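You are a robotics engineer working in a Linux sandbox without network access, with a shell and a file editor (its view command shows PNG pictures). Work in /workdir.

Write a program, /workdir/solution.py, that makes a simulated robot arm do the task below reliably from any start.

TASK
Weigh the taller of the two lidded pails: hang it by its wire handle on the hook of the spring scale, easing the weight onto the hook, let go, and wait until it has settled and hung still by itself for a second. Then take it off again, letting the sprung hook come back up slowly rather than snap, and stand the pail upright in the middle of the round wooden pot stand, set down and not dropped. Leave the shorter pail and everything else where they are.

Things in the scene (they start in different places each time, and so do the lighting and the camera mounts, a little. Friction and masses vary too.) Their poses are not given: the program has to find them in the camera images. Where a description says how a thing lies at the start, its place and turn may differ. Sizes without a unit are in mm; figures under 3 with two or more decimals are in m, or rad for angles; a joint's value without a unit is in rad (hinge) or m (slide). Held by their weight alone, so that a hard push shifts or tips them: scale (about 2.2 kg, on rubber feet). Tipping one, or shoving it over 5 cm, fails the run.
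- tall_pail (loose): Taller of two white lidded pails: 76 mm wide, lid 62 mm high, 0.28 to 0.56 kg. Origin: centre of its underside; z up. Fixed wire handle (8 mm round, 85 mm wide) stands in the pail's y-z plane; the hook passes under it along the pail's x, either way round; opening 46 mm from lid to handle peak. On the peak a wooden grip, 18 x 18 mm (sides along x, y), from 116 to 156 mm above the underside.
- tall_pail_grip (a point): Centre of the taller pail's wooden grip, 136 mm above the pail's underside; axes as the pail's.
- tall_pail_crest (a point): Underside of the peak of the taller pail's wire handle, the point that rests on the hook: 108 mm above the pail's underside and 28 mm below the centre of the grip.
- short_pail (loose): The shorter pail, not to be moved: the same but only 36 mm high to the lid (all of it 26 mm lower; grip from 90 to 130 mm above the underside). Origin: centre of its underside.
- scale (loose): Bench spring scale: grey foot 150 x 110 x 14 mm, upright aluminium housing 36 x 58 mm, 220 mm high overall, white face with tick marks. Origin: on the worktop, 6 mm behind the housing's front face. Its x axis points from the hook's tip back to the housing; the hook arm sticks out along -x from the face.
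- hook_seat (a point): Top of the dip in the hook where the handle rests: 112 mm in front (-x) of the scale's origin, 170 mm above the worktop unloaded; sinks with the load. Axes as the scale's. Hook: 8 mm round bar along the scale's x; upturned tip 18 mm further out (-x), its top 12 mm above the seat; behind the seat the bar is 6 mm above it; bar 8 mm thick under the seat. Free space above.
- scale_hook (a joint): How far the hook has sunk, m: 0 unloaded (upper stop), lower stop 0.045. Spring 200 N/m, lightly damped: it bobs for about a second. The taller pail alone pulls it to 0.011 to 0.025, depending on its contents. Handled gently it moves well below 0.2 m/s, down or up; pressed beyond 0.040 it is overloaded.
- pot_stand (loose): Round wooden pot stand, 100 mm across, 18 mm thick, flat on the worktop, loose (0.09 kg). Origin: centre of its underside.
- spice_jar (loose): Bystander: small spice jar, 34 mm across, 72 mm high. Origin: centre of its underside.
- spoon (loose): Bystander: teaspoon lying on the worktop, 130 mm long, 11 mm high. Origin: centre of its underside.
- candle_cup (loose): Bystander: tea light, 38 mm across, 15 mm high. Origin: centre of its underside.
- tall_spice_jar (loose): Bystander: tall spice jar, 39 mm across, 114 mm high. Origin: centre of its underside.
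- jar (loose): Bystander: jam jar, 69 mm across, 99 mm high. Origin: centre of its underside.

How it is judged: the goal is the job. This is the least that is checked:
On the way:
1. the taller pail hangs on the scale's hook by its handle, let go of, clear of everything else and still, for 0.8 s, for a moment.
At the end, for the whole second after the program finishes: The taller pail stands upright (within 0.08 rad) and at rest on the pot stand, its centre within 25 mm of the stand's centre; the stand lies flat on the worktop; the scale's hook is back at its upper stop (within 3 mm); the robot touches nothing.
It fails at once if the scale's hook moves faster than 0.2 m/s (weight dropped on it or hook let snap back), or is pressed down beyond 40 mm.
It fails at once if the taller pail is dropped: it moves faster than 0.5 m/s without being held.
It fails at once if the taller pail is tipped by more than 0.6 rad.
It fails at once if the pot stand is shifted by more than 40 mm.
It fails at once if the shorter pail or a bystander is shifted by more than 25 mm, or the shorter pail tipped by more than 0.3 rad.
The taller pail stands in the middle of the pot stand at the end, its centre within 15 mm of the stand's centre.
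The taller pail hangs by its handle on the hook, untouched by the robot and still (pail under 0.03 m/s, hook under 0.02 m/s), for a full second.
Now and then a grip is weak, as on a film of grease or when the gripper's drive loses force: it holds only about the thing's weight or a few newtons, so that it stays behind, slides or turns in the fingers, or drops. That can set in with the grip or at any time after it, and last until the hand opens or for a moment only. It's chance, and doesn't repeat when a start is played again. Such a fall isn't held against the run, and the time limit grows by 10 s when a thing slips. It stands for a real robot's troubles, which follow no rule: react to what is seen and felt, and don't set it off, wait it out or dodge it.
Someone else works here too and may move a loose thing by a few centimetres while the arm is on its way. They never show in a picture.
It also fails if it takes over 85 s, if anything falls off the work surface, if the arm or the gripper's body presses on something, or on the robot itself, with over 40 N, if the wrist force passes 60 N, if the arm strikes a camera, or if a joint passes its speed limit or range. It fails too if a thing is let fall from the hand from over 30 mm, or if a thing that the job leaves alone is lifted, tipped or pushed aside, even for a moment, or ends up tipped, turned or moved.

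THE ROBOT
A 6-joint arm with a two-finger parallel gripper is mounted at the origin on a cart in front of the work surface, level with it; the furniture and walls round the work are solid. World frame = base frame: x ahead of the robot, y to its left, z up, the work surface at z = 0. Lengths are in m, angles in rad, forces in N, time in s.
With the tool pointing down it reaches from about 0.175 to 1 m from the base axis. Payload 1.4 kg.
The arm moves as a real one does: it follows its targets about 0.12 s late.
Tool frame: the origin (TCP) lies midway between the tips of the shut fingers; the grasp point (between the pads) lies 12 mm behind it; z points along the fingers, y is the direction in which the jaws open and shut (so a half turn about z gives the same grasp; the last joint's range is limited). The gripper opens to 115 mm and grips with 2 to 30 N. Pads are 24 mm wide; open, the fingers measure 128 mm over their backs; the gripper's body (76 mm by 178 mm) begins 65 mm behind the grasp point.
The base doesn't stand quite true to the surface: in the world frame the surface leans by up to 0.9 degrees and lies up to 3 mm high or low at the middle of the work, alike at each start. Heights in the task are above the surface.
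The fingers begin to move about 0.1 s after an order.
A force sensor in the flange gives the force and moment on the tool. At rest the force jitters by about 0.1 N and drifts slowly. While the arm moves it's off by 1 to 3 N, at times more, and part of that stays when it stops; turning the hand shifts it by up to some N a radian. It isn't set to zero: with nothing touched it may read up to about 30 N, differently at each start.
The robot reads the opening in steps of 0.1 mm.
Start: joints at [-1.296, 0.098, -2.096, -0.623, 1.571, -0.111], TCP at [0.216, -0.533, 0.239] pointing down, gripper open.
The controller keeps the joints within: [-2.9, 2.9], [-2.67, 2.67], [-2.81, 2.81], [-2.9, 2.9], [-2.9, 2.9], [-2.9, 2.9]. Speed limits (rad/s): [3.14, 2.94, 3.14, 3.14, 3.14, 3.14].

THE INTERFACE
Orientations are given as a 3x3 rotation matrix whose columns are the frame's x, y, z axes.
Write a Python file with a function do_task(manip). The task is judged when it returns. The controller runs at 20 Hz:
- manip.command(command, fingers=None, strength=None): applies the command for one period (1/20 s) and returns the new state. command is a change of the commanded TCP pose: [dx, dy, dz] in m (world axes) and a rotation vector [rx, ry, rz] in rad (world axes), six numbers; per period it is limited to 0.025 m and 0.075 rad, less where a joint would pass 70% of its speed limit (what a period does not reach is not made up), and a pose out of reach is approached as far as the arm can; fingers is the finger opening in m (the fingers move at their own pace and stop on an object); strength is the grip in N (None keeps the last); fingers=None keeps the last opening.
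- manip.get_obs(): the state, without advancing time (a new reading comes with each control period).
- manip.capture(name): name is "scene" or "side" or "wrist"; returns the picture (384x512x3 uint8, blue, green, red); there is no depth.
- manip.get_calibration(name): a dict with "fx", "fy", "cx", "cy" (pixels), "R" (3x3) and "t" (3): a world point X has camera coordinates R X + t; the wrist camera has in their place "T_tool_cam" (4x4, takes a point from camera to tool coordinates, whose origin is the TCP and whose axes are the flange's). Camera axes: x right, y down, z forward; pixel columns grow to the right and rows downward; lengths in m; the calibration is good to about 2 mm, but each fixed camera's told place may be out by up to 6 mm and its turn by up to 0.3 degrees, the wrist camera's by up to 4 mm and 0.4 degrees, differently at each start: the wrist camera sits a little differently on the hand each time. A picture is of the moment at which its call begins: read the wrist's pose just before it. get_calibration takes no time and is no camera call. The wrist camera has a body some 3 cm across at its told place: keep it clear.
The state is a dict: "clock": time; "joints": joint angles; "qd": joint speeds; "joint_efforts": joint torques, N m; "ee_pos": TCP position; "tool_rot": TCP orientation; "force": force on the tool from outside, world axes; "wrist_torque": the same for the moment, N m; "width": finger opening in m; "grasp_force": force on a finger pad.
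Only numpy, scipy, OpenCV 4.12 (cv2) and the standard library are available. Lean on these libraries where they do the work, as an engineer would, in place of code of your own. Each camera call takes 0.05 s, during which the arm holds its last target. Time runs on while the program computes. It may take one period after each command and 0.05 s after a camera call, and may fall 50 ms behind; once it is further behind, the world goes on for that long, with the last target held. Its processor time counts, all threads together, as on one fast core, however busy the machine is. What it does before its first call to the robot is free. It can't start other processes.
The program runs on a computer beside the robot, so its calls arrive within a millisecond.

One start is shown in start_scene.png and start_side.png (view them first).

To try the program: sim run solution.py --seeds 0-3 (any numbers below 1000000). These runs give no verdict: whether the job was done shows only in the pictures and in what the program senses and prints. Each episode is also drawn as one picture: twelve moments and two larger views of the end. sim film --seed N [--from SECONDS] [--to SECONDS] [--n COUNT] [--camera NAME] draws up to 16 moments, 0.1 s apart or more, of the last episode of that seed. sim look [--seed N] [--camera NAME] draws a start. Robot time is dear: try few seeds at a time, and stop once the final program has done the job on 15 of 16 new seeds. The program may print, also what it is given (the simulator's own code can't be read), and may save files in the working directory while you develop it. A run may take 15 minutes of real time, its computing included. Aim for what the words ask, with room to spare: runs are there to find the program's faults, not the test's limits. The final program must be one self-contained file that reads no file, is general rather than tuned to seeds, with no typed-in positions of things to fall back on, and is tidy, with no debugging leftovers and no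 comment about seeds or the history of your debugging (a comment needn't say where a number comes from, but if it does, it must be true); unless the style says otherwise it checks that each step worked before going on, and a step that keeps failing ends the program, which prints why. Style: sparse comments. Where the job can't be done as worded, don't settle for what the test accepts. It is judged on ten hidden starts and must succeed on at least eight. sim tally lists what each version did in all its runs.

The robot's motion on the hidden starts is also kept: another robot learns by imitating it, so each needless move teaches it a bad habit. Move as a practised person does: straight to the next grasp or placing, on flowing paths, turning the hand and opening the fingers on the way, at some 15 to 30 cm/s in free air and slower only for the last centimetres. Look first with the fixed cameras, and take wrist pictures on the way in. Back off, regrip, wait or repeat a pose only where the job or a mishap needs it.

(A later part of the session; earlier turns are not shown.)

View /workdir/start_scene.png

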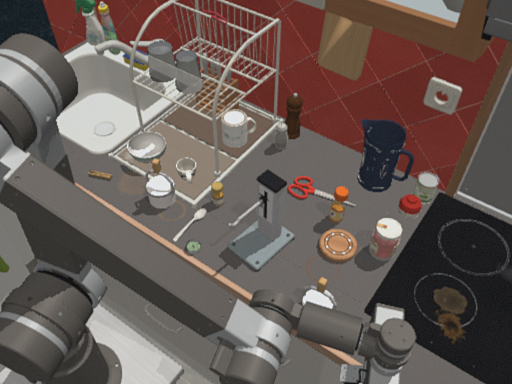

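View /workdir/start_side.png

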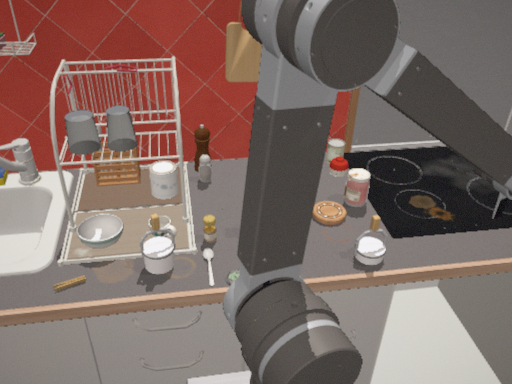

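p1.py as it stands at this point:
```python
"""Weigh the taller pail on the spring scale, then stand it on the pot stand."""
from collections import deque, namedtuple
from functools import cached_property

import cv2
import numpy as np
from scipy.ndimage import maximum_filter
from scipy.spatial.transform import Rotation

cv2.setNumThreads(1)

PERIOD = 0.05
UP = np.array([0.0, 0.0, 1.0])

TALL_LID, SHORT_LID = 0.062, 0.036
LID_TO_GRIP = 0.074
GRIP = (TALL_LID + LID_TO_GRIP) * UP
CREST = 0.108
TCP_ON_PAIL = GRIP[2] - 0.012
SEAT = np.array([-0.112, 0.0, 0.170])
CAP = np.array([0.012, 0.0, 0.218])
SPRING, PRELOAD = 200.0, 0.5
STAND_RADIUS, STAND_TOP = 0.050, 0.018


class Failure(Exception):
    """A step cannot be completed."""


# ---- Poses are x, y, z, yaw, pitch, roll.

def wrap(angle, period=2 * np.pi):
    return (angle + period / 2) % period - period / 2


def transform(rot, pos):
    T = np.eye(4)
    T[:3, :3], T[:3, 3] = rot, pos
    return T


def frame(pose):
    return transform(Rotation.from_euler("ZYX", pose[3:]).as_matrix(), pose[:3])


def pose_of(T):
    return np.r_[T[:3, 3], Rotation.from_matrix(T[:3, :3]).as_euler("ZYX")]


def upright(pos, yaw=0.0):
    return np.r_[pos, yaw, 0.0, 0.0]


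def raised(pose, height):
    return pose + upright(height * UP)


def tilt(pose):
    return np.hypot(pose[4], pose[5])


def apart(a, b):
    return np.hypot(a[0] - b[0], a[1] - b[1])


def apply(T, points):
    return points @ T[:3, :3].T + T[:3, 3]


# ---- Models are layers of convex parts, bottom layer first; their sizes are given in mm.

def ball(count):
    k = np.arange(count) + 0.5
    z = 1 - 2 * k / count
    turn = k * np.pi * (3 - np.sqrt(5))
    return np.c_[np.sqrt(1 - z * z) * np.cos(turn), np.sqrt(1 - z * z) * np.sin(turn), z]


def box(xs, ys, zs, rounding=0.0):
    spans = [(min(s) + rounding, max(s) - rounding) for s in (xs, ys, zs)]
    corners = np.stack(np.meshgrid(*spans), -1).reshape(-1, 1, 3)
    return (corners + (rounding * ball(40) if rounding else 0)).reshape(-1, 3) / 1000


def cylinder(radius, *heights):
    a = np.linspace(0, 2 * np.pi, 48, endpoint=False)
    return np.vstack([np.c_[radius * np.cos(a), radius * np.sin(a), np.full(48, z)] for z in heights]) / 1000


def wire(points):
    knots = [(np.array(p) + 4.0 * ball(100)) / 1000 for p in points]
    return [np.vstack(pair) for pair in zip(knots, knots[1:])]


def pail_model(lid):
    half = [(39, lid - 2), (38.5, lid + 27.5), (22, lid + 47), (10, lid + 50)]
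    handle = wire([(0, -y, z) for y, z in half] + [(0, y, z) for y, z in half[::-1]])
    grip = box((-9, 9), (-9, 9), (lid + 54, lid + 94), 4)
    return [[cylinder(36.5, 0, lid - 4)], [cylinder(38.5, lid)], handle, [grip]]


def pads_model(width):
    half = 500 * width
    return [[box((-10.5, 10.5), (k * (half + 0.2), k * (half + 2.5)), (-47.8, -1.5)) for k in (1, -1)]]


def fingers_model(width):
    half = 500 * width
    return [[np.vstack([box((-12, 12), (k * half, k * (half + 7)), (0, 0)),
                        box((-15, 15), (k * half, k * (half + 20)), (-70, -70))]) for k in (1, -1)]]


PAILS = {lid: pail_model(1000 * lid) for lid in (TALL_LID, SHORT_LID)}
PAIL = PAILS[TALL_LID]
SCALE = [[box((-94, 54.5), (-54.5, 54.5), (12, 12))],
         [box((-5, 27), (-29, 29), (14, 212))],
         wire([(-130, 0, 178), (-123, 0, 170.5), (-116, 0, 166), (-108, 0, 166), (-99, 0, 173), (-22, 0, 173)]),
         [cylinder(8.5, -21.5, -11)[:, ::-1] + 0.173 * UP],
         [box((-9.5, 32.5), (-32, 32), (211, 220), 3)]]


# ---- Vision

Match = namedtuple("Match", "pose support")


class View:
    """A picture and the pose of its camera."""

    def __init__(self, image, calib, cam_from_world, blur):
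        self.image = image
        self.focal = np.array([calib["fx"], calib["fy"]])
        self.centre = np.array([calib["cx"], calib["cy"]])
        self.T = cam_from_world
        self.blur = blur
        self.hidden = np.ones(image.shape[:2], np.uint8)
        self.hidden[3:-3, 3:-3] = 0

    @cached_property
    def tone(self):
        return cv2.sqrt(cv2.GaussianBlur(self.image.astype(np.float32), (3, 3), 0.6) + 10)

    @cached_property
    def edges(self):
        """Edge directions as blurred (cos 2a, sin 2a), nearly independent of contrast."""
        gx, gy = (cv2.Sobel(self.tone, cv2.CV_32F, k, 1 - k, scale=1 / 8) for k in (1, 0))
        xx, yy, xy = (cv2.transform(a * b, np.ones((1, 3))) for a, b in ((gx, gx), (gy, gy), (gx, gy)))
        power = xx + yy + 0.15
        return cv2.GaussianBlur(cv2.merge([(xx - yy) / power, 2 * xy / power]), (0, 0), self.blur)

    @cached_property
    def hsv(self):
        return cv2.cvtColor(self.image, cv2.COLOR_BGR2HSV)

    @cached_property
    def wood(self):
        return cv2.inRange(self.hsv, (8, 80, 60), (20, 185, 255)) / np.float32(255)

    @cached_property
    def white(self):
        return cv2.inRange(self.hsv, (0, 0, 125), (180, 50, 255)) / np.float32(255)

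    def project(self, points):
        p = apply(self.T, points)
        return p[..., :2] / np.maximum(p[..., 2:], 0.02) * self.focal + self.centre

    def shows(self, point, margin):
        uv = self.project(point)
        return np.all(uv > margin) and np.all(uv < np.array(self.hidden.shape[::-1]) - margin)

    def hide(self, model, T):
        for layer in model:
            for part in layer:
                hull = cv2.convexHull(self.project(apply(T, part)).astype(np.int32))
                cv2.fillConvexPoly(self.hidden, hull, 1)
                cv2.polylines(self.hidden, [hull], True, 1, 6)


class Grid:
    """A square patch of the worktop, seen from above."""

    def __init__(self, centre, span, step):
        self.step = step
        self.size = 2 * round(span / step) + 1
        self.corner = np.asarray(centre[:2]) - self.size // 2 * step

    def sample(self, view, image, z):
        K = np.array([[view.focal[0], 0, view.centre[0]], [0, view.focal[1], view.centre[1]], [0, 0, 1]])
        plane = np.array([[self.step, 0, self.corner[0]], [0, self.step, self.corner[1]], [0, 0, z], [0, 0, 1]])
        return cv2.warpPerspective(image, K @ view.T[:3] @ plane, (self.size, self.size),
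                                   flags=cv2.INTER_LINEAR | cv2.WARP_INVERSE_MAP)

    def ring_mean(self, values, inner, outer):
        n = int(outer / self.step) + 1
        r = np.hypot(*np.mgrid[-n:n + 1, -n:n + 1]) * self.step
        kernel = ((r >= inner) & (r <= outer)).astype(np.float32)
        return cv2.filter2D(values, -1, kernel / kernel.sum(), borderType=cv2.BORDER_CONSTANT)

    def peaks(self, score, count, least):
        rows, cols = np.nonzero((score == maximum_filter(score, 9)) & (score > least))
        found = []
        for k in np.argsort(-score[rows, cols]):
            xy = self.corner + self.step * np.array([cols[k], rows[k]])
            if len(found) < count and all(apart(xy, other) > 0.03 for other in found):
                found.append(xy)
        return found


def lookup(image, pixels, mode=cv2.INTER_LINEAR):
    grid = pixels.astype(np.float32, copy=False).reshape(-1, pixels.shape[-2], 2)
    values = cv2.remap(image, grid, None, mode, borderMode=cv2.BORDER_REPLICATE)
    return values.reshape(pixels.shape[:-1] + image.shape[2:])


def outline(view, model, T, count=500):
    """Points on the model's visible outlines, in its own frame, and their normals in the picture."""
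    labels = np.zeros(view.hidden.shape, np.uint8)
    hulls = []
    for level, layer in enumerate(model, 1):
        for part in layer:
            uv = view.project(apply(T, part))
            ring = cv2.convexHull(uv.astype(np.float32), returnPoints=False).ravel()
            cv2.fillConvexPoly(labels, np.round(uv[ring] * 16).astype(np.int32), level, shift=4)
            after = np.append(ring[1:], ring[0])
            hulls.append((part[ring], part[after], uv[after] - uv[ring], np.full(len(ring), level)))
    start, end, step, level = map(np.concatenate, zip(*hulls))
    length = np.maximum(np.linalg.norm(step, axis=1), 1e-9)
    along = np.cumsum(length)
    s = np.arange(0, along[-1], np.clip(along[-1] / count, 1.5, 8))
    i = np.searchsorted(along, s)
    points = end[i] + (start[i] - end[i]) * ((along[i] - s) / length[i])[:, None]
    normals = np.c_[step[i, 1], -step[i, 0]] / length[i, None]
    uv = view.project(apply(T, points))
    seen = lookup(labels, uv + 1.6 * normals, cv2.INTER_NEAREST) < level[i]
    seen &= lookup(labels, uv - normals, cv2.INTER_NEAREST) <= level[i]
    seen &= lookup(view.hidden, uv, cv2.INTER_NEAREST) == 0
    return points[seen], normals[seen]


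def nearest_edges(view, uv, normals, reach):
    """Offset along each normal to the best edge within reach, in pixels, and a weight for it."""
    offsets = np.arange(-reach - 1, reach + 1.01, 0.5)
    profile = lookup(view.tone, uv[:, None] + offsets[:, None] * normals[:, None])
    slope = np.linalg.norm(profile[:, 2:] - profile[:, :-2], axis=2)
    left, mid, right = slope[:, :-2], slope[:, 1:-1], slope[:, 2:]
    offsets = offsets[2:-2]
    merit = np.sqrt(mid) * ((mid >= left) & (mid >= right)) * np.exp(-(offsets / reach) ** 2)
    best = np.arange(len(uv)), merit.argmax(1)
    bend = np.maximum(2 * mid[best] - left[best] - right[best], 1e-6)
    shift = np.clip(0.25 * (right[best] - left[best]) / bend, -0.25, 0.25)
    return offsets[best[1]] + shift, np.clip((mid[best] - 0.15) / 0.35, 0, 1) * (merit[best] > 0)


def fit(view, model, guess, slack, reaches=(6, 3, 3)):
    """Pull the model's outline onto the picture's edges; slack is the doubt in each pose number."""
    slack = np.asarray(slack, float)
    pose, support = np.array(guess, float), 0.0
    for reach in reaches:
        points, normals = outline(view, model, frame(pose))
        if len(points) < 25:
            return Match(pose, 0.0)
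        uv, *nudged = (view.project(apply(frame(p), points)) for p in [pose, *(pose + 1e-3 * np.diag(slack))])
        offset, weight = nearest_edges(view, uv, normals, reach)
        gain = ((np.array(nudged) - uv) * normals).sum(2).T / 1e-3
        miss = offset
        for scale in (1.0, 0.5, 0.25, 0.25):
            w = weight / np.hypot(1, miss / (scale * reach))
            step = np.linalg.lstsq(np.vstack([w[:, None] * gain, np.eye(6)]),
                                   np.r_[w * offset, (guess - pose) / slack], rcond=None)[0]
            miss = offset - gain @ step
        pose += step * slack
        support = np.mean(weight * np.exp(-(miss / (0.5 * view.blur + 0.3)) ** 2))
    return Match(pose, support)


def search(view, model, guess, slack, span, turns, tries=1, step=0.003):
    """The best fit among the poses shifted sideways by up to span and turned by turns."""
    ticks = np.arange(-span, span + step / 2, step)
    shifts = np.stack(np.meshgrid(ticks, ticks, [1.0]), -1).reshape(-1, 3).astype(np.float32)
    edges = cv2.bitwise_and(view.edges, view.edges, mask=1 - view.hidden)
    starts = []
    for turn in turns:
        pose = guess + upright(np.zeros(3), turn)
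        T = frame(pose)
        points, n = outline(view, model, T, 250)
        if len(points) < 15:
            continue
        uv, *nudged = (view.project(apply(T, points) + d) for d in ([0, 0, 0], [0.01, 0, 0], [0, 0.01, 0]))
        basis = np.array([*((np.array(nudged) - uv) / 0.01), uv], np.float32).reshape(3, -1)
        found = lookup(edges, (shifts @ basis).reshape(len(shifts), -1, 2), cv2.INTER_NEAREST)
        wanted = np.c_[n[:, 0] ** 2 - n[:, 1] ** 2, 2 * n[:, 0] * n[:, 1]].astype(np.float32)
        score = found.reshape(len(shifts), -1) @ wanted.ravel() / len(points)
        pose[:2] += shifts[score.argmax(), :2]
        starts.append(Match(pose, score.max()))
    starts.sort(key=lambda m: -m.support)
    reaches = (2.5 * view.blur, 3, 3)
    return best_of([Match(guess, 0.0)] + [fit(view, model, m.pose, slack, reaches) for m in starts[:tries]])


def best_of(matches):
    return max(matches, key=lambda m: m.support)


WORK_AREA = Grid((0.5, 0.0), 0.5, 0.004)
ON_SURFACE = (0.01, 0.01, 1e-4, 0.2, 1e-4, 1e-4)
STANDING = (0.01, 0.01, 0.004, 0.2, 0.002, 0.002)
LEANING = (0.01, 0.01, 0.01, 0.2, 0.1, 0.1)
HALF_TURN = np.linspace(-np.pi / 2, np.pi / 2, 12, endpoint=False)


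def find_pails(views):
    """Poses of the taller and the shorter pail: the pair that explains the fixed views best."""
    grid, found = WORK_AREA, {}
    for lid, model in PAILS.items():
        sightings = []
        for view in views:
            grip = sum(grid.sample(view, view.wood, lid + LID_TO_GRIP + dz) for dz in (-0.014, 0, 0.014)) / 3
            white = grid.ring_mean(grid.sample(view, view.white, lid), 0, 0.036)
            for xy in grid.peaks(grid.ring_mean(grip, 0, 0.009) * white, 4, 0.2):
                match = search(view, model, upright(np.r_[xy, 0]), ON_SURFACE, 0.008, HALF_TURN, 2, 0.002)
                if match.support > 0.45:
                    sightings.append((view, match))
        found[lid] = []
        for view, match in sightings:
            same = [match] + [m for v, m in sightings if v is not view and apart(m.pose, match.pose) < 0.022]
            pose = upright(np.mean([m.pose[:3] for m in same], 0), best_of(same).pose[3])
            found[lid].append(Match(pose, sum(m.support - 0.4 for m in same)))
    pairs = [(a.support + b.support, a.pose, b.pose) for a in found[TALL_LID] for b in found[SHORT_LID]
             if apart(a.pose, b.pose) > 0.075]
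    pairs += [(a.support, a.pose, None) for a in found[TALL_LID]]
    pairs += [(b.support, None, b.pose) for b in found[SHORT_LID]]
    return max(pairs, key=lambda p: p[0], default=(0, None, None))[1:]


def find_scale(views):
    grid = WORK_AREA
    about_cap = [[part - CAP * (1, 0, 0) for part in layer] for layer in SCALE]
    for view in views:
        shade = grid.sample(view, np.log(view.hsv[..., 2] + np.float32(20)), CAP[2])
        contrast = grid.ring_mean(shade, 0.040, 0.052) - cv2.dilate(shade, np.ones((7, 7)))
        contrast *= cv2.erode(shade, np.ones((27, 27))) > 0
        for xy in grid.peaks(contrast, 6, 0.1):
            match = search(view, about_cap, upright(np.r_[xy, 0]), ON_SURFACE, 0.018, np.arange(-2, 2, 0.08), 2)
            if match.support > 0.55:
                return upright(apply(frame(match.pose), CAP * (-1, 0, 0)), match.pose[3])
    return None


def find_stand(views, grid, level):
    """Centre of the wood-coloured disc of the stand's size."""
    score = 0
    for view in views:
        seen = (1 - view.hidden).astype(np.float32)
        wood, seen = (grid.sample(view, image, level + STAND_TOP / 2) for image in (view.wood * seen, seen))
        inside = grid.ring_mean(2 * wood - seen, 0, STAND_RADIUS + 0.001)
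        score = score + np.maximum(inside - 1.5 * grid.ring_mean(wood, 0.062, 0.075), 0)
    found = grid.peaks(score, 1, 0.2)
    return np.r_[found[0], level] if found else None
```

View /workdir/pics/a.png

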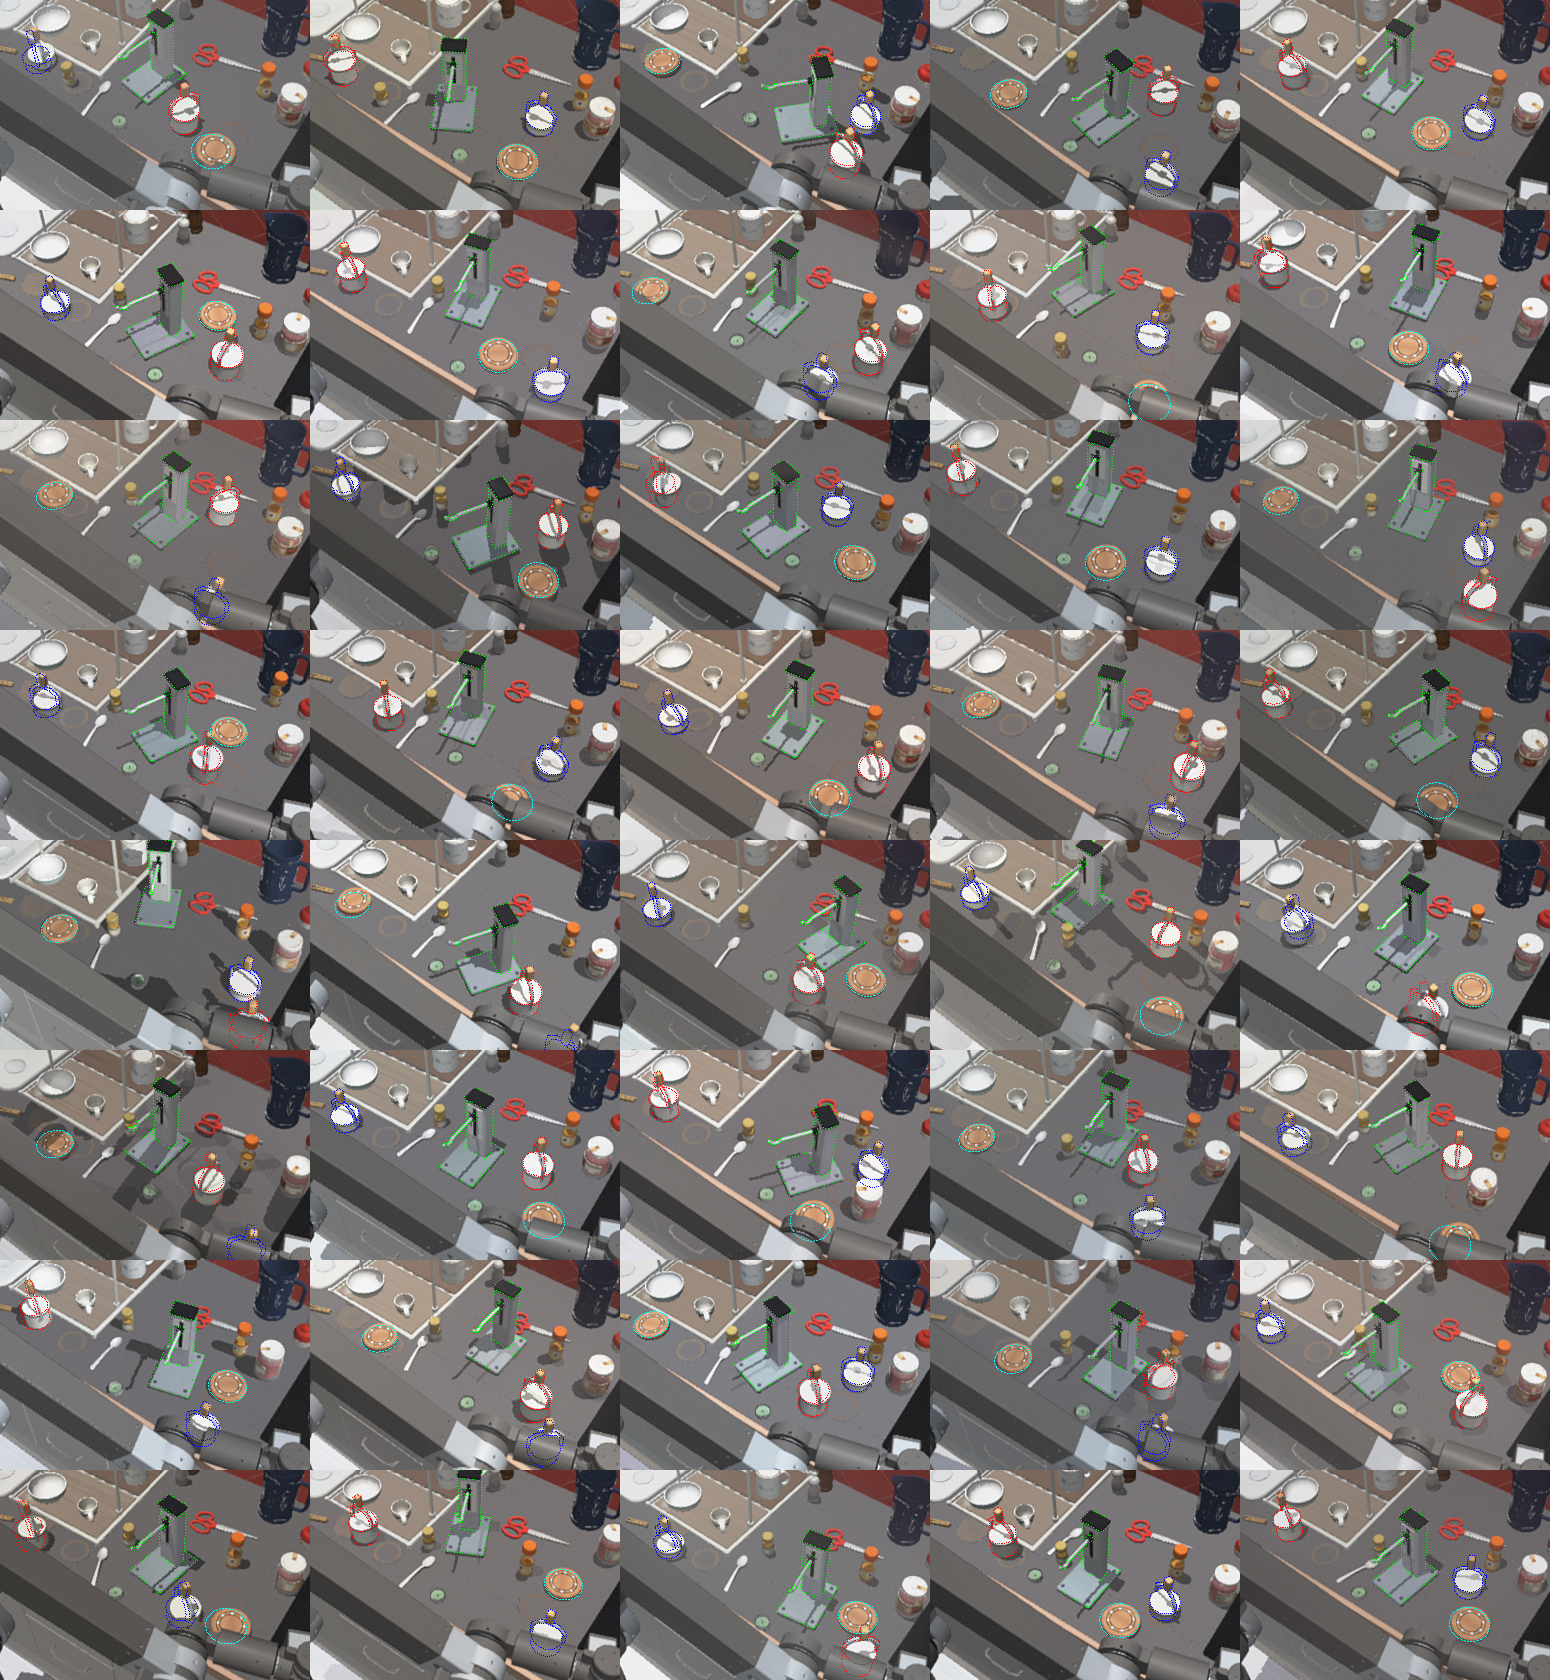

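```bash
cd /workdir; python3 - <<'E'
s=open('p1.py').read()
s=s.replace("if match.support > 0.55:\n                return upright(apply","if match.support > 0.45:\n                return upright(apply")
s=s.replace('''CREST = 0.108
TCP_ON_PAIL = GRIP[2] - 0.012
''','''CREST = 0.108 * UP
''')
s=s.replace('''STAND_RADIUS, STAND_TOP = 0.050, 0.018
''','''STAND_RADIUS, STAND_TOP = 0.050, 0.018

TCP_ON_PAIL = 0.128 * UP
CARRY_HEIGHT = 0.148   # the pail's underside clears every loose thing but the scale
THREAD_HEIGHT = 0.087  # the hook is midway between lid and handle
OPENING, STRENGTH = 0.052, 28.0
FAST, TURN_RATE = 0.25, 0.95
''')
s=s.replace('''    """A step cannot be completed."""
''','''    """The job cannot be completed."""


class Mishap(Exception):
    """A step went wrong and is worth another try."""


class Slipping(Exception):
    """The grip gives way while the pail is still over its support."""
''')
s=s.replace('''(211, 220), 3)]]
''','''(211, 220), 3)]]
STAND = [[cylinder(49.5, 3, 15)]]
''')
open('p1.py','w').write(s)
E
cat > p2.py <<'E'


def track(view, model, pose, slack, turns):
    """Refine a pose in a wrist view, searching round it if the thing is not where it was expected."""
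    match = fit(view, model, pose, slack)
    if match.support < 0.7:
        match = best_of([match, search(view, model, pose, slack, 0.054, turns, 2)])
    return match.pose if match.support > 0.6 else None


# ---- Motion

TOOL_IN_HAND = np.diag([1.0, -1.0, -1.0, 1.0])


class Arm:
    """Moves the hand: the tool frame with z up. A lead point runs along the waypoints and is smoothed."""

    SMOOTHING = np.hanning(20)[1:-1] / np.hanning(20).sum()

    def __init__(self, manip):
        self.manip = manip
        self.obs = manip.get_obs()
        self.target = self.hand()
        self.trail = deque(maxlen=len(self.SMOOTHING))
        self.lift_forces = deque([self.obs["force"][2]], maxlen=5)
        self.fingers, self.strength = None, STRENGTH
        self.halt()
        self.wrist = manip.get_calibration("wrist")
        self.mount = TOOL_IN_HAND @ self.wrist["T_tool_cam"]

    def hand(self):
        return transform(self.obs["tool_rot"], self.obs["ee_pos"]) @ TOOL_IN_HAND

    def halt(self):
        self.trail.extend([pose_of(self.hand())] * self.trail.maxlen)

    def calibrate_wrist(self):
        """Correct the wrist camera's mount from where it sees the finger pads."""
        view = View(self.manip.capture("wrist"), self.wrist, np.linalg.inv(self.wrist["T_tool_cam"]), 2.0)
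        view.tone = np.minimum(view.tone, 7.5)
        match = fit(view, pads_model(self.obs["width"]), np.zeros(6), [0.005] * 3 + [0.005] * 3, (16, 12, 8, 4, 3))
        if match.support > 0.5:
            self.mount = TOOL_IN_HAND @ np.linalg.inv(frame(match.pose)) @ self.wrist["T_tool_cam"]

    def fixed_views(self):
        calibs = {name: self.manip.get_calibration(name) for name in ("scene", "side")}
        return [View(self.manip.capture(name), c, transform(c["R"], c["t"]), 1.0) for name, c in calibs.items()]

    def wrist_view(self):
        self.obs = self.manip.get_obs()
        view = View(self.manip.capture("wrist"), self.wrist, np.linalg.inv(self.hand() @ self.mount), 2.4)
        view.hide(fingers_model(self.obs["width"]), self.hand() @ TOOL_IN_HAND)
        return view

    def step(self, route=(), half_periods=2):
        """Run one control period along route, a list of (pose, speed); returns the waypoints passed."""
        passed, lead = 0, self.trail[-1]
        for _ in range(half_periods):
            time_left = PERIOD / 2
            while passed < len(route) and time_left > 0:
                goal, speed = route[passed]
                gap = goal - lead
                needed = max(np.linalg.norm(gap[:3]) / speed, np.linalg.norm(gap[3:]) / TURN_RATE, 1e-9)
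                lead = lead + gap * min(1.0, time_left / needed)
                passed += int(needed <= time_left)
                time_left -= needed
            self.trail.append(lead)
        target = frame(self.SMOOTHING @ np.array(self.trail))
        turn = Rotation.from_matrix(target[:3, :3] @ self.target[:3, :3].T).as_rotvec()
        self.obs = self.manip.command(np.r_[target[:3, 3] - self.target[:3, 3], turn], self.fingers, self.strength)
        self.target = target
        self.lift_forces.append(self.obs["force"][2])
        return passed

    def follow(self, route, look=None, feel=None, stop=False):
        """Follow route(), which may change on the way. Ends early, returning True, if look or feel says so."""
        passed, resting = 0, 0
        for tick in range(300):
            waypoints = route()
            passed = min(passed, len(waypoints) - 1)
            # The periods on either side of a picture make up for the time it takes.
            passed += self.step(waypoints[passed:], 3 if look and tick % 4 in (1, 2) else 2)
            if (feel and feel()) or (look and tick % 4 == 1 and look()):
                return True
            resting += passed == len(waypoints)
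            if resting > (8 if stop else 0):
                return False
        raise Failure("a move did not come to an end")

    def close(self):
        self.fingers, self.strength = 0.0, STRENGTH
        for tick in range(25):
            before = self.obs["width"]
            self.step()
            firm = self.obs["grasp_force"] > 0.7 * STRENGTH
            if abs(self.obs["width"] - before) < 0.0003 and (firm or tick > 15):
                break

    def open(self):
        self.fingers = OPENING
        for _ in range(30):
            if self.obs["width"] > OPENING - 0.015:
                return
            self.step()
        raise Failure("the fingers do not open")


def gap_to_path(point, starts, end):
    along = end - starts
    share = np.clip(((point - starts) * along).sum(1) / np.maximum((along ** 2).sum(1), 1e-12), 0, 1)
    return np.linalg.norm(starts + share[:, None] * along - point, axis=1)


def detour(start, end, discs):
    """Via point of the shortest two-leg path from start to end that stays out of the (centre, radius) discs."""
    a, b = start[:2], end[:2]
    vias = (a + b) / 2 + 0.01 * np.mgrid[-20:21, -20:21].reshape(2, -1).T
    first, second = np.linalg.norm(vias - a, axis=1), np.linalg.norm(vias - b, axis=1)
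    cost = first + second + 0.001 * abs(first - second)
    for centre, radius in discs:
        for tip in (a, b):
            cost += 30 * np.maximum(min(radius, apart(tip, centre)) - gap_to_path(centre[:2], vias, tip), 0)
    k = cost.argmin()
    via = start + (end - start) * first[k] / max(first[k] + second[k], 1e-9)
    via[:2] = vias[k]
    return via


# ---- The job

class Job:
    def __init__(self, manip):
        self.arm = Arm(manip)
        views = self.arm.fixed_views()
        self.arm.calibrate_wrist()
        self.pail, self.short_pail = find_pails(views)
        self.scale = find_scale(views)
        self.stand = find_stand(views)
        for name, pose in (("taller pail", self.pail), ("scale", self.scale), ("pot stand", self.stand)):
            if pose is None:
                raise Failure(f"the fixed cameras do not show the {name}")
        self.in_hand = self.as_gripped = None
        self.empty_force = 0.0
        self.weighed = False

    def run(self):
        mishaps = 0
        while not (self.weighed and self.on_stand()):
            try:
                if self.on_hook() and not self.weighed:
                    self.wait_until_still()
                    self.weighed = True
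                self.grasp()
                self.carry()
            except Mishap as mishap:
                mishaps += 1
                print(f"{self.arm.obs['clock']:.1f} s: {mishap}")
                if mishaps > 4:
                    raise Failure(f"too many mishaps, the last one: {mishap}") from None
        clear = raised(self.arm.trail[-1], 0.06)
        self.arm.follow(lambda: [(clear, 0.18)], stop=True)

    # Geometry

    def at_scale(self, x, y, z):
        return upright(apply(frame(self.scale), np.array([x, y, z])), self.scale[3])

    def keep_out(self):
        return [(self.at_scale(x, 0, 0), r) for x, r in ((CAP[0], 0.11), (-0.05, 0.08), (-0.09, 0.08), (-0.13, 0.075))]

    def room_for_hand(self, pos, yaw):
        """Distance, seen from above, between the gripper's body and the top of the scale."""
        cap = apply(np.linalg.inv(frame(upright(pos, yaw))) @ frame(self.scale), SCALE[-1][0][::8])[:, :2]
        rim = np.linspace(cap[:, None], cap[None, :], 6).reshape(-1, 2)
        return np.linalg.norm(np.maximum(abs(rim) - (0.038, 0.089), 0), axis=1).min()

    def on_hook(self):
        x, y, z = apply(np.linalg.inv(frame(self.scale)) @ frame(self.pail), CREST)
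        return -0.135 < x < -0.03 and abs(y) < 0.02 and z > 0.133

    def on_stand(self):
        return apart(self.pail, self.stand) < 0.010 and tilt(self.pail) < 0.06 and not self.on_hook()

    def hand_for(self, pail):
        return pose_of(frame(pail) @ np.linalg.inv(self.in_hand))

    def held_pail(self):
        return pose_of(self.arm.hand() @ self.in_hand)

    def move_pail(self, route, look=None, feel=None, stop=False):
        def hand_route():
            return [(self.hand_for(pose), speed) for pose, speed in route()]

        return self.arm.follow(hand_route, look, lambda: self.check_hold() or (feel and feel()), stop)

    # Sensing

    def see_pail(self, slack=LEANING):
        view = self.arm.wrist_view()
        view.hide(SCALE[2:], frame(self.scale))
        if not view.shows(apply(frame(self.pail), TALL_LID * UP), 25):
            return False
        pose = track(view, PAIL, self.pail, slack, (-0.3, 0, 0.3))
        if pose is not None:
            self.pail = pose
        return pose is not None

    def see_held_pail(self):
        """Follow the pail's place in the fingers; returns the view with the pail masked."""
        view = self.arm.wrist_view()
        expected = self.held_pail()
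        match = fit(view, PAIL, expected, LEANING)
        if match.support < 0.6:
            match = best_of([fit(view, PAIL, raised(expected, -d), LEANING, (14, 8, 4, 3)) for d in (0.0, 0.014)])
        if match.support > 0.55:
            change = np.linalg.inv(frame(expected)) @ frame(match.pose)
            if np.linalg.norm(apply(change, CREST) - CREST) > 0.002 or np.linalg.norm(pose_of(change)[3:]) > 0.05:
                self.in_hand = self.in_hand @ change
        view.hide(PAIL, frame(self.held_pail()))
        return view

    def see_scale(self, view):
        if not view.shows(self.at_scale(-0.10, 0, SEAT[2])[:3], 25):
            return False
        pose = track(view, SCALE, self.scale, STANDING, (-0.16, -0.08, 0, 0.08, 0.16))
        if pose is not None:
            self.scale = upright(pose[:3], pose[3])
        return pose is not None

    def see_stand(self, view):
        if not view.shows(self.stand[:3], 25):
            return False
        pose = track(view, STAND, self.stand, ON_SURFACE, (0,))
        if pose is not None:
            self.stand = upright(pose[:3])
        return pose is not None

    def check_hold(self):
        if self.arm.obs["width"] < 0.012:
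            raise Mishap("the pail slipped out of the fingers")
        change = np.linalg.inv(self.as_gripped) @ self.in_hand
        moved = np.linalg.norm(apply(change, GRIP) - GRIP) > 0.005 or tilt(pose_of(change)) > 0.12
        weak = self.arm.obs["grasp_force"] < 0.3 * STRENGTH
        lead = frame(self.arm.trail[-1]) @ self.in_hand
        if (moved or weak) and self.lifting and apart(lead[:3, 3], self.pail) < 0.02:
            raise Slipping

    def find_pail_again(self):
        """After letting go of the pail or losing it."""
        arm = self.arm
        if self.see_pail():
            return
        for attempt in range(3):
            above = pose_of(arm.hand())
            above[2], above[4:] = max(above[2], 0.25), 0
            arm.follow(lambda: [(above, FAST)], stop=True)
            view = arm.wrist_view()
            view.hide(SCALE[2:], frame(self.scale))
            level = self.scale[2]
            match = best_of([search(view, PAIL, upright(np.r_[above[:2], level + z]), LEANING, 0.075, HALF_TURN, 3)
                             for z in (0.0, 0.016, 0.045)])
            match = fit(view, PAIL, match.pose, LEANING)
            if match.support > 0.6 and match.pose[2] > level - 0.013:
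                self.pail = match.pose
                return
            pail, _ = find_pails(arm.fixed_views())
            if pail is not None and attempt < 2:
                above[:2] = pail[:2]
                arm.follow(lambda: [(above, FAST)], stop=True)
        raise Failure("the taller pail is not to be seen standing or hanging anywhere")

    # Steps

    def choose_grasp(self):
        """The hand's turn on the pail: jaws along the handle, or across it if the scale is in the way."""
        self.pail = pose_of(frame(self.pail) @ frame(upright(
            np.zeros(3), np.pi * (abs(wrap(self.pail[3] - self.scale[3])) > np.pi / 2))))
        bearing = np.arctan2(self.pail[1], self.pail[0])

        def cost(turn):
            yaw = self.pail[3] + turn
            cramped = max(0.02 - self.room_for_hand(self.pail[:3], yaw), 0)
            return 1000 * cramped + (turn != 0) * 2 + 0.5 * abs(yaw - bearing) + 100 * (abs(yaw) > 2.5)

        return min((0.0, np.pi / 2, -np.pi / 2), key=cost)

    def grasp_pose(self, turn, height=0.0):
        pose = pose_of(frame(self.pail) @ frame(upright(TCP_ON_PAIL, turn)))
        if tilt(pose) < 0.06:
            pose[4:] = 0
        return raised(pose, height)

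    def reach(self):
        """Bring the open fingers round the grip, watching the pail on the way in."""
        arm = self.arm
        arm.fingers = OPENING
        for _ in range(5):
            turn, aim, sightings = self.choose_grasp(), self.pail, []

            def look():
                if apart(arm.obs["ee_pos"], self.pail) < 0.2:
                    sightings.append(self.see_pail(LEANING if tilt(self.pail) > 0.03 else STANDING))
                return apart(self.pail, aim) > 0.015 and self.choose_grasp() != turn

            start = arm.trail[-1].copy()
            start[2] = max(start[2], self.grasp_pose(turn, 0.06)[2])
            via = detour(start, self.grasp_pose(turn, 0.09), self.keep_out()[:1])
            if apart(start, self.pail) < 0.06:
                way_in = lambda: [(start, FAST)]
            else:
                way_in = lambda: [(start, FAST), (via, FAST), (self.grasp_pose(turn, 0.09), FAST)]
            if arm.follow(lambda: way_in() + [(self.grasp_pose(turn, 0.045), 0.12)], look):
                continue
            if not any(sightings[-1:]):
                arm.follow(lambda: [(self.grasp_pose(turn, 0.045), 0.12)], look, stop=True)
            if not any(sightings[-2:]):
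                self.find_pail_again()
                continue
            aim = arm.trail[-1]
            if not arm.follow(lambda: [(self.grasp_pose(turn), 0.09)],
                              lambda: look() or apart(self.grasp_pose(turn), aim) > 0.01, stop=True):
                return turn
        raise Failure("the fingers could not be brought round the pail's grip")

    def grasp(self):
        arm = self.arm
        hand = pose_of(arm.hand())
        turn = np.round(wrap(hand[3] - self.pail[3]) / (np.pi / 2)) * np.pi / 2
        goal = self.grasp_pose(turn)
        if apart(goal, hand) > 0.012 or hand[2] - goal[2] > 0.035 or abs(goal[3] - hand[3]) > 0.5:
            turn = self.reach()
        elif np.linalg.norm(goal[:3] - hand[:3]) > 0.003 or abs(goal[3] - hand[3]) > 0.1:
            arm.follow(lambda: [(goal, 0.08)], stop=True)
        self.empty_force = np.mean(arm.lift_forces)
        arm.close()
        x, _, z = apply(np.linalg.inv(arm.hand()) @ frame(self.pail), GRIP)
        self.in_hand = self.as_gripped = frame(upright(np.array([x, 0, z]) - GRIP, -turn))

    def carry(self):
        """Take the pail to its next place and let go; afterwards self.pail is where it was seen to be."""
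        self.lifting = True
        try:
            self.put_on_stand() if self.weighed else self.hang()
            trouble = None
        except Slipping:
            trouble = "the grip was too weak"
            self.lifting = False
            with suppress(Mishap):
                self.ease_onto_hook() if self.on_hook() else self.set_down(lambda: self.pail)
        except Mishap as mishap:
            trouble = str(mishap)
        self.pail = self.held_pail()
        self.arm.open()
        self.find_pail_again()
        if trouble or not (self.on_stand() if self.weighed else self.on_hook()):
            raise Mishap(trouble or "the pail is not where it was meant to be put")

    def gate(self, beyond):
        """Where the pail changes between carrying and threading height, just off the hook's tip."""
        side = apply(np.linalg.inv(frame(self.scale)), beyond[:3])[1]
        return (self.at_scale(-0.195, np.clip(0.6 * side, -0.085, 0.085), CARRY_HEIGHT),
                self.at_scale(-0.192, np.clip(0.2 * side, -0.025, 0.025), THREAD_HEIGHT))

    def hang(self):
        sightings = []

        def look():
            sightings.append(self.see_scale(self.see_held_pail()))

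        def route():
            top = upright(np.r_[self.pail[:2], self.scale[2] + CARRY_HEIGHT], self.pail[3])
            high, low = self.gate(self.pail)
            return [(raised(self.pail, 0.012), 0.08), (top, FAST), (detour(top, high, self.keep_out()), FAST),
                    (high, FAST), (low, 0.18)]

        self.move_pail(route, look)
        self.lifting = False
        for _ in range(3):
            if sightings[-1]:
                break
            self.move_pail(lambda: route()[-1:], look, stop=True)
            if not sightings[-1] and (scale := find_scale(self.arm.fixed_views())) is not None:
                self.scale = scale
        else:
            raise Failure("the wrist camera does not find the scale's hook")
        self.move_pail(lambda: [(self.at_scale(-0.160, 0, THREAD_HEIGHT), 0.14),
                                (self.at_scale(SEAT[0], 0, THREAD_HEIGHT), 0.10)], look)
        self.ease_onto_hook()

    def ease_onto_hook(self):
        """Lower the pail to where the spring carries what the hand carried."""
        arm = self.arm
        touch = SEAT[2] - CREST[2]
        balance = deque([touch - 0.011], maxlen=8)

        def feel():
            height = self.held_pail()[2] - self.scale[2]
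            load = self.empty_force - arm.obs["force"][2]
            balance.append(min(height, touch + PRELOAD / SPRING) - load / SPRING)

        def route():
            rest = np.clip(np.mean(balance), touch - 0.028, touch - 0.009)
            return [(self.at_scale(SEAT[0], 0, min(touch + 0.006, start)), 0.07), (self.at_scale(SEAT[0], 0, rest), 0.03)]

        start = self.held_pail()[2] - self.scale[2]
        self.move_pail(route, lambda: self.see_held_pail() is None, feel, stop=True)
        if self.empty_force - np.mean(arm.lift_forces) > 2.0:
            raise Failure("the hook does not take the pail's weight")

    def wait_until_still(self):
        arm = self.arm
        began, places = arm.obs["clock"], []
        while arm.obs["clock"] < began + 12:
            arm.step()
            if not (self.see_pail() and self.on_hook()):
                self.find_pail_again()
                raise Mishap("the pail did not stay on the hook")
            places.append(np.r_[arm.obs["clock"], apply(frame(self.pail), TALL_LID * UP)])
            while np.ptp(places, axis=0)[1:].max() > 0.0012:
                del places[0]
            if places[-1][0] - places[0][0] > 1.25:
                return
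        raise Failure("the pail does not come to rest on the hook")

    def put_on_stand(self):
        sightings = []

        def look():
            sightings.append(self.see_stand(self.see_held_pail()))

        def place():
            turn = pose_of(self.as_gripped)[3]
            yaw = min(self.pail[3] + np.arange(-1.6, 1.7, 0.2), key=lambda a: abs(a - self.pail[3]) + 100 * (
                abs(a - turn) > 2.5) + 500 * max(0.02 - self.room_for_hand(self.stand[:3], a - turn), 0))
            return upright(self.stand[:3] + STAND_TOP * UP, yaw)

        if self.on_hook():
            x = apply(np.linalg.inv(frame(self.scale)) @ frame(self.pail), CREST)[0]
            top, low = self.gate(self.stand)
            leave = [(self.at_scale(x, 0, SEAT[2] - CREST[2] + 0.005), 0.04),
                     (self.at_scale(x, 0, THREAD_HEIGHT), 0.07),
                     (self.at_scale(-0.160, 0, THREAD_HEIGHT), 0.12), (low, 0.16), (top, 0.2)]
        else:
            top = upright(np.r_[self.pail[:2], self.scale[2] + CARRY_HEIGHT], self.pail[3])
            leave = [(raised(self.pail, 0.012), 0.08), (top, FAST)]

        def route():
            above = place()
            above[2] = top[2]
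            return leave + [(detour(top, above, self.keep_out()), FAST), (above, FAST), (raised(place(), 0.07), 0.18)]

        self.stand[2] = self.scale[2]
        self.move_pail(route, look)
        self.lifting = False
        for _ in range(3):
            if sightings[-1]:
                break
            self.move_pail(lambda: route()[-2:-1], look, stop=True)
            if not sightings[-1] and (stand := find_stand(self.arm.fixed_views())) is not None:
                self.stand[:2] = stand[:2]
        else:
            raise Failure("the wrist camera does not find the pot stand")
        yaw = place()[3]
        self.set_down(lambda: upright(self.stand[:3] + STAND_TOP * UP, yaw), look)

    def set_down(self, place, look=None):
        """Lower the pail until the force shows that it stands."""
        arm = self.arm
        if self.held_pail()[2] > place()[2] + 0.012:
            self.move_pail(lambda: [(raised(place(), 0.012), 0.14)], look)
        forces = []

        def landed():
            forces.append(arm.obs["force"][2])
            return forces[-1] > max(self.empty_force + 0.5, np.median(forces[:8]) + 2.5) or forces[-1] > self.empty_force + 6

        if not self.move_pail(lambda: [(raised(place(), -0.012), 0.018)], feel=landed, stop=True):
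            raise Failure("the pail finds no support where it should stand")
        arm.halt()


def do_task(manip):
    try:
        Job(manip).run()
        print("Done: the taller pail was weighed and stands on the pot stand.")
    except Failure as failure:
        print(f"Stopped: {failure}.")
E
python3 - <<'E'
s=open('p1.py').read()
s=s.replace("from functools","from contextlib import suppress\nfrom functools")
s=s[:s.index("def find_stand")]+'''def find_stand(views):
    """The wood-coloured disc of the stand's size."""
    grid, score = WORK_AREA, 0
    for view in views:
        wood = grid.sample(view, view.wood, STAND_TOP / 2)
        disc = 2 * grid.ring_mean(wood, 0, STAND_RADIUS) - 1
        score = score + np.maximum(disc - 1.5 * grid.ring_mean(wood, 0.062, 0.075), 0)
    found = grid.peaks(score, 1, 0.1)
    return upright(np.r_[found[0], 0]) if found else None
'''
open('p1.py','w').write(s)
E
cat > wrapdev.py <<'E'

import pickle as _pk, time as _tm
np.set_printoptions(suppress=True,linewidth=200,precision=4)
_do=do_task
class _P:
    def __init__(s,m): s.m=m; s.log=[]; s.shots=[]; s.ev=[]; s.marks={}
    def command(s,c,f=None,st=None):
        c,f,st=_inject(s,c,f,st)
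        o=s.m.command(c,f,st); s.log.append(dict(o,cmd=c)); return o
    def get_obs(s): return s.m.get_obs()
    def get_calibration(s,n): return s.m.get_calibration(n)
    def capture(s,n):
        o=s.m.get_obs(); im=s.m.capture(n); s.shots.append((n,o,im)); return im
def _inject(s,c,f,st): return c,f,st
def do_task(m):
    p=_P(m); g=globals(); _fit=g['fit']; _tr=g['track']; saved={}
    def fit_(v,mod,*a):
        r=_fit(v,mod,*a)
        if v.blur>1.5: p.ev.append((len(p.shots)-1,'PAIL' if mod is PAIL else 'SCALE' if mod is SCALE else 'STAND' if mod is STAND else 'other',r.pose.copy(),r.support,v.T))
        return r
    g['fit']=fit_
    def wrapm(cls,n):
        f=getattr(cls,n); saved[cls,n]=f
        def w(s,*a,**k):
            t=p.log[-1]['clock'] if p.log else 0; p.marks.setdefault(n,[]).append(t)
            if cls is Job: p.job=s
            return f(s,*a,**k)
        setattr(cls,n,w)
    for n in('reach','hang','ease_onto_hook','wait_until_still','put_on_stand','set_down','find_pail_again'): wrapm(Job,n)
    for n in('open','close'): wrapm(Arm,n)
    try: _do(p)
    finally:
        g['fit']=_fit
        for (c,n),f in saved.items(): setattr(c,n,f)
        print(' '.join(f'{n}@{t:.1f}' for t,n in sorted((t,n) for n,ts in p.marks.items() for t in ts)))
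        if hasattr(p,'job'): print('pail-stand',(p.job.pail-p.job.stand))
        k=int(p.shots[0][2].sum()); print('KEY',k)
        _pk.dump((p.log,p.shots,p.ev,p.marks,{n:m.get_calibration(n) for n in('wrist','scene','side')}),open(f'/workdir/d/r_{k}.pkl','wb'))
E
cat > go.sh <<'E'
#!/bin/bash
cd /workdir; cat p1.py p2.py > solution.py; cat solution.py wrapdev.py $2 > dev.py
sim run dev.py --seeds $1 > last.txt; grep -v -E 'KEY|printed:' last.txt | sed 's/(forces smoothed.*limit)//'
awk '/^seed [0-9]+:/{s=$2; gsub(":","",s)} /KEY/{print "mv d/r_"$2".pkl d/r"s".pkl"}' last.txt | sh
E
chmod +x go.sh; time ./go.sh 0-1
```

```text
seed 0: ran (19.12 s, 0.27 s of it while the program computed)
  peaks : {'wrist_N': 10.01, 'joint_speed': 0.39}
    Done: the taller pail was weighed and stands on the pot stand.
    reach@0.0 close@3.8 hang@4.3 ease_onto_hook@7.6 open@9.1 find_pail_again@9.4 wait_until_still@9.4 close@11.6 put_on_stand@12.1 set_down@15.4 open@16.7 find_pail_again@17.0
    pail-stand [ 0.0038 -0.0019  0.0219 -0.2005 -0.0189 -0.0036]
seed 1: ran (18.64 s, 0.39 s of it while the program computed)
  peaks : {'wrist_N': 13.15, 'joint_speed': 0.31}
    Done: the taller pail was weighed and stands on the pot stand.
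    reach@0.0 close@4.8 hang@5.3 ease_onto_hook@8.8 open@10.3 find_pail_again@10.6 wait_until_still@10.6 close@12.0 put_on_stand@12.5 set_down@15.0 open@16.2 find_pail_again@16.5
    pail-stand [ 0.0029 -0.0009  0.0244  0.5218 -0.0086 -0.0092]
seed 0 drawn, picture: /workdir/pics/film_43_0.png
seed 1 drawn, picture: /workdir/pics/film_43_1.png
2 run

real	0m51.738s
user	0m0.056s
sys	0m0.020s
```

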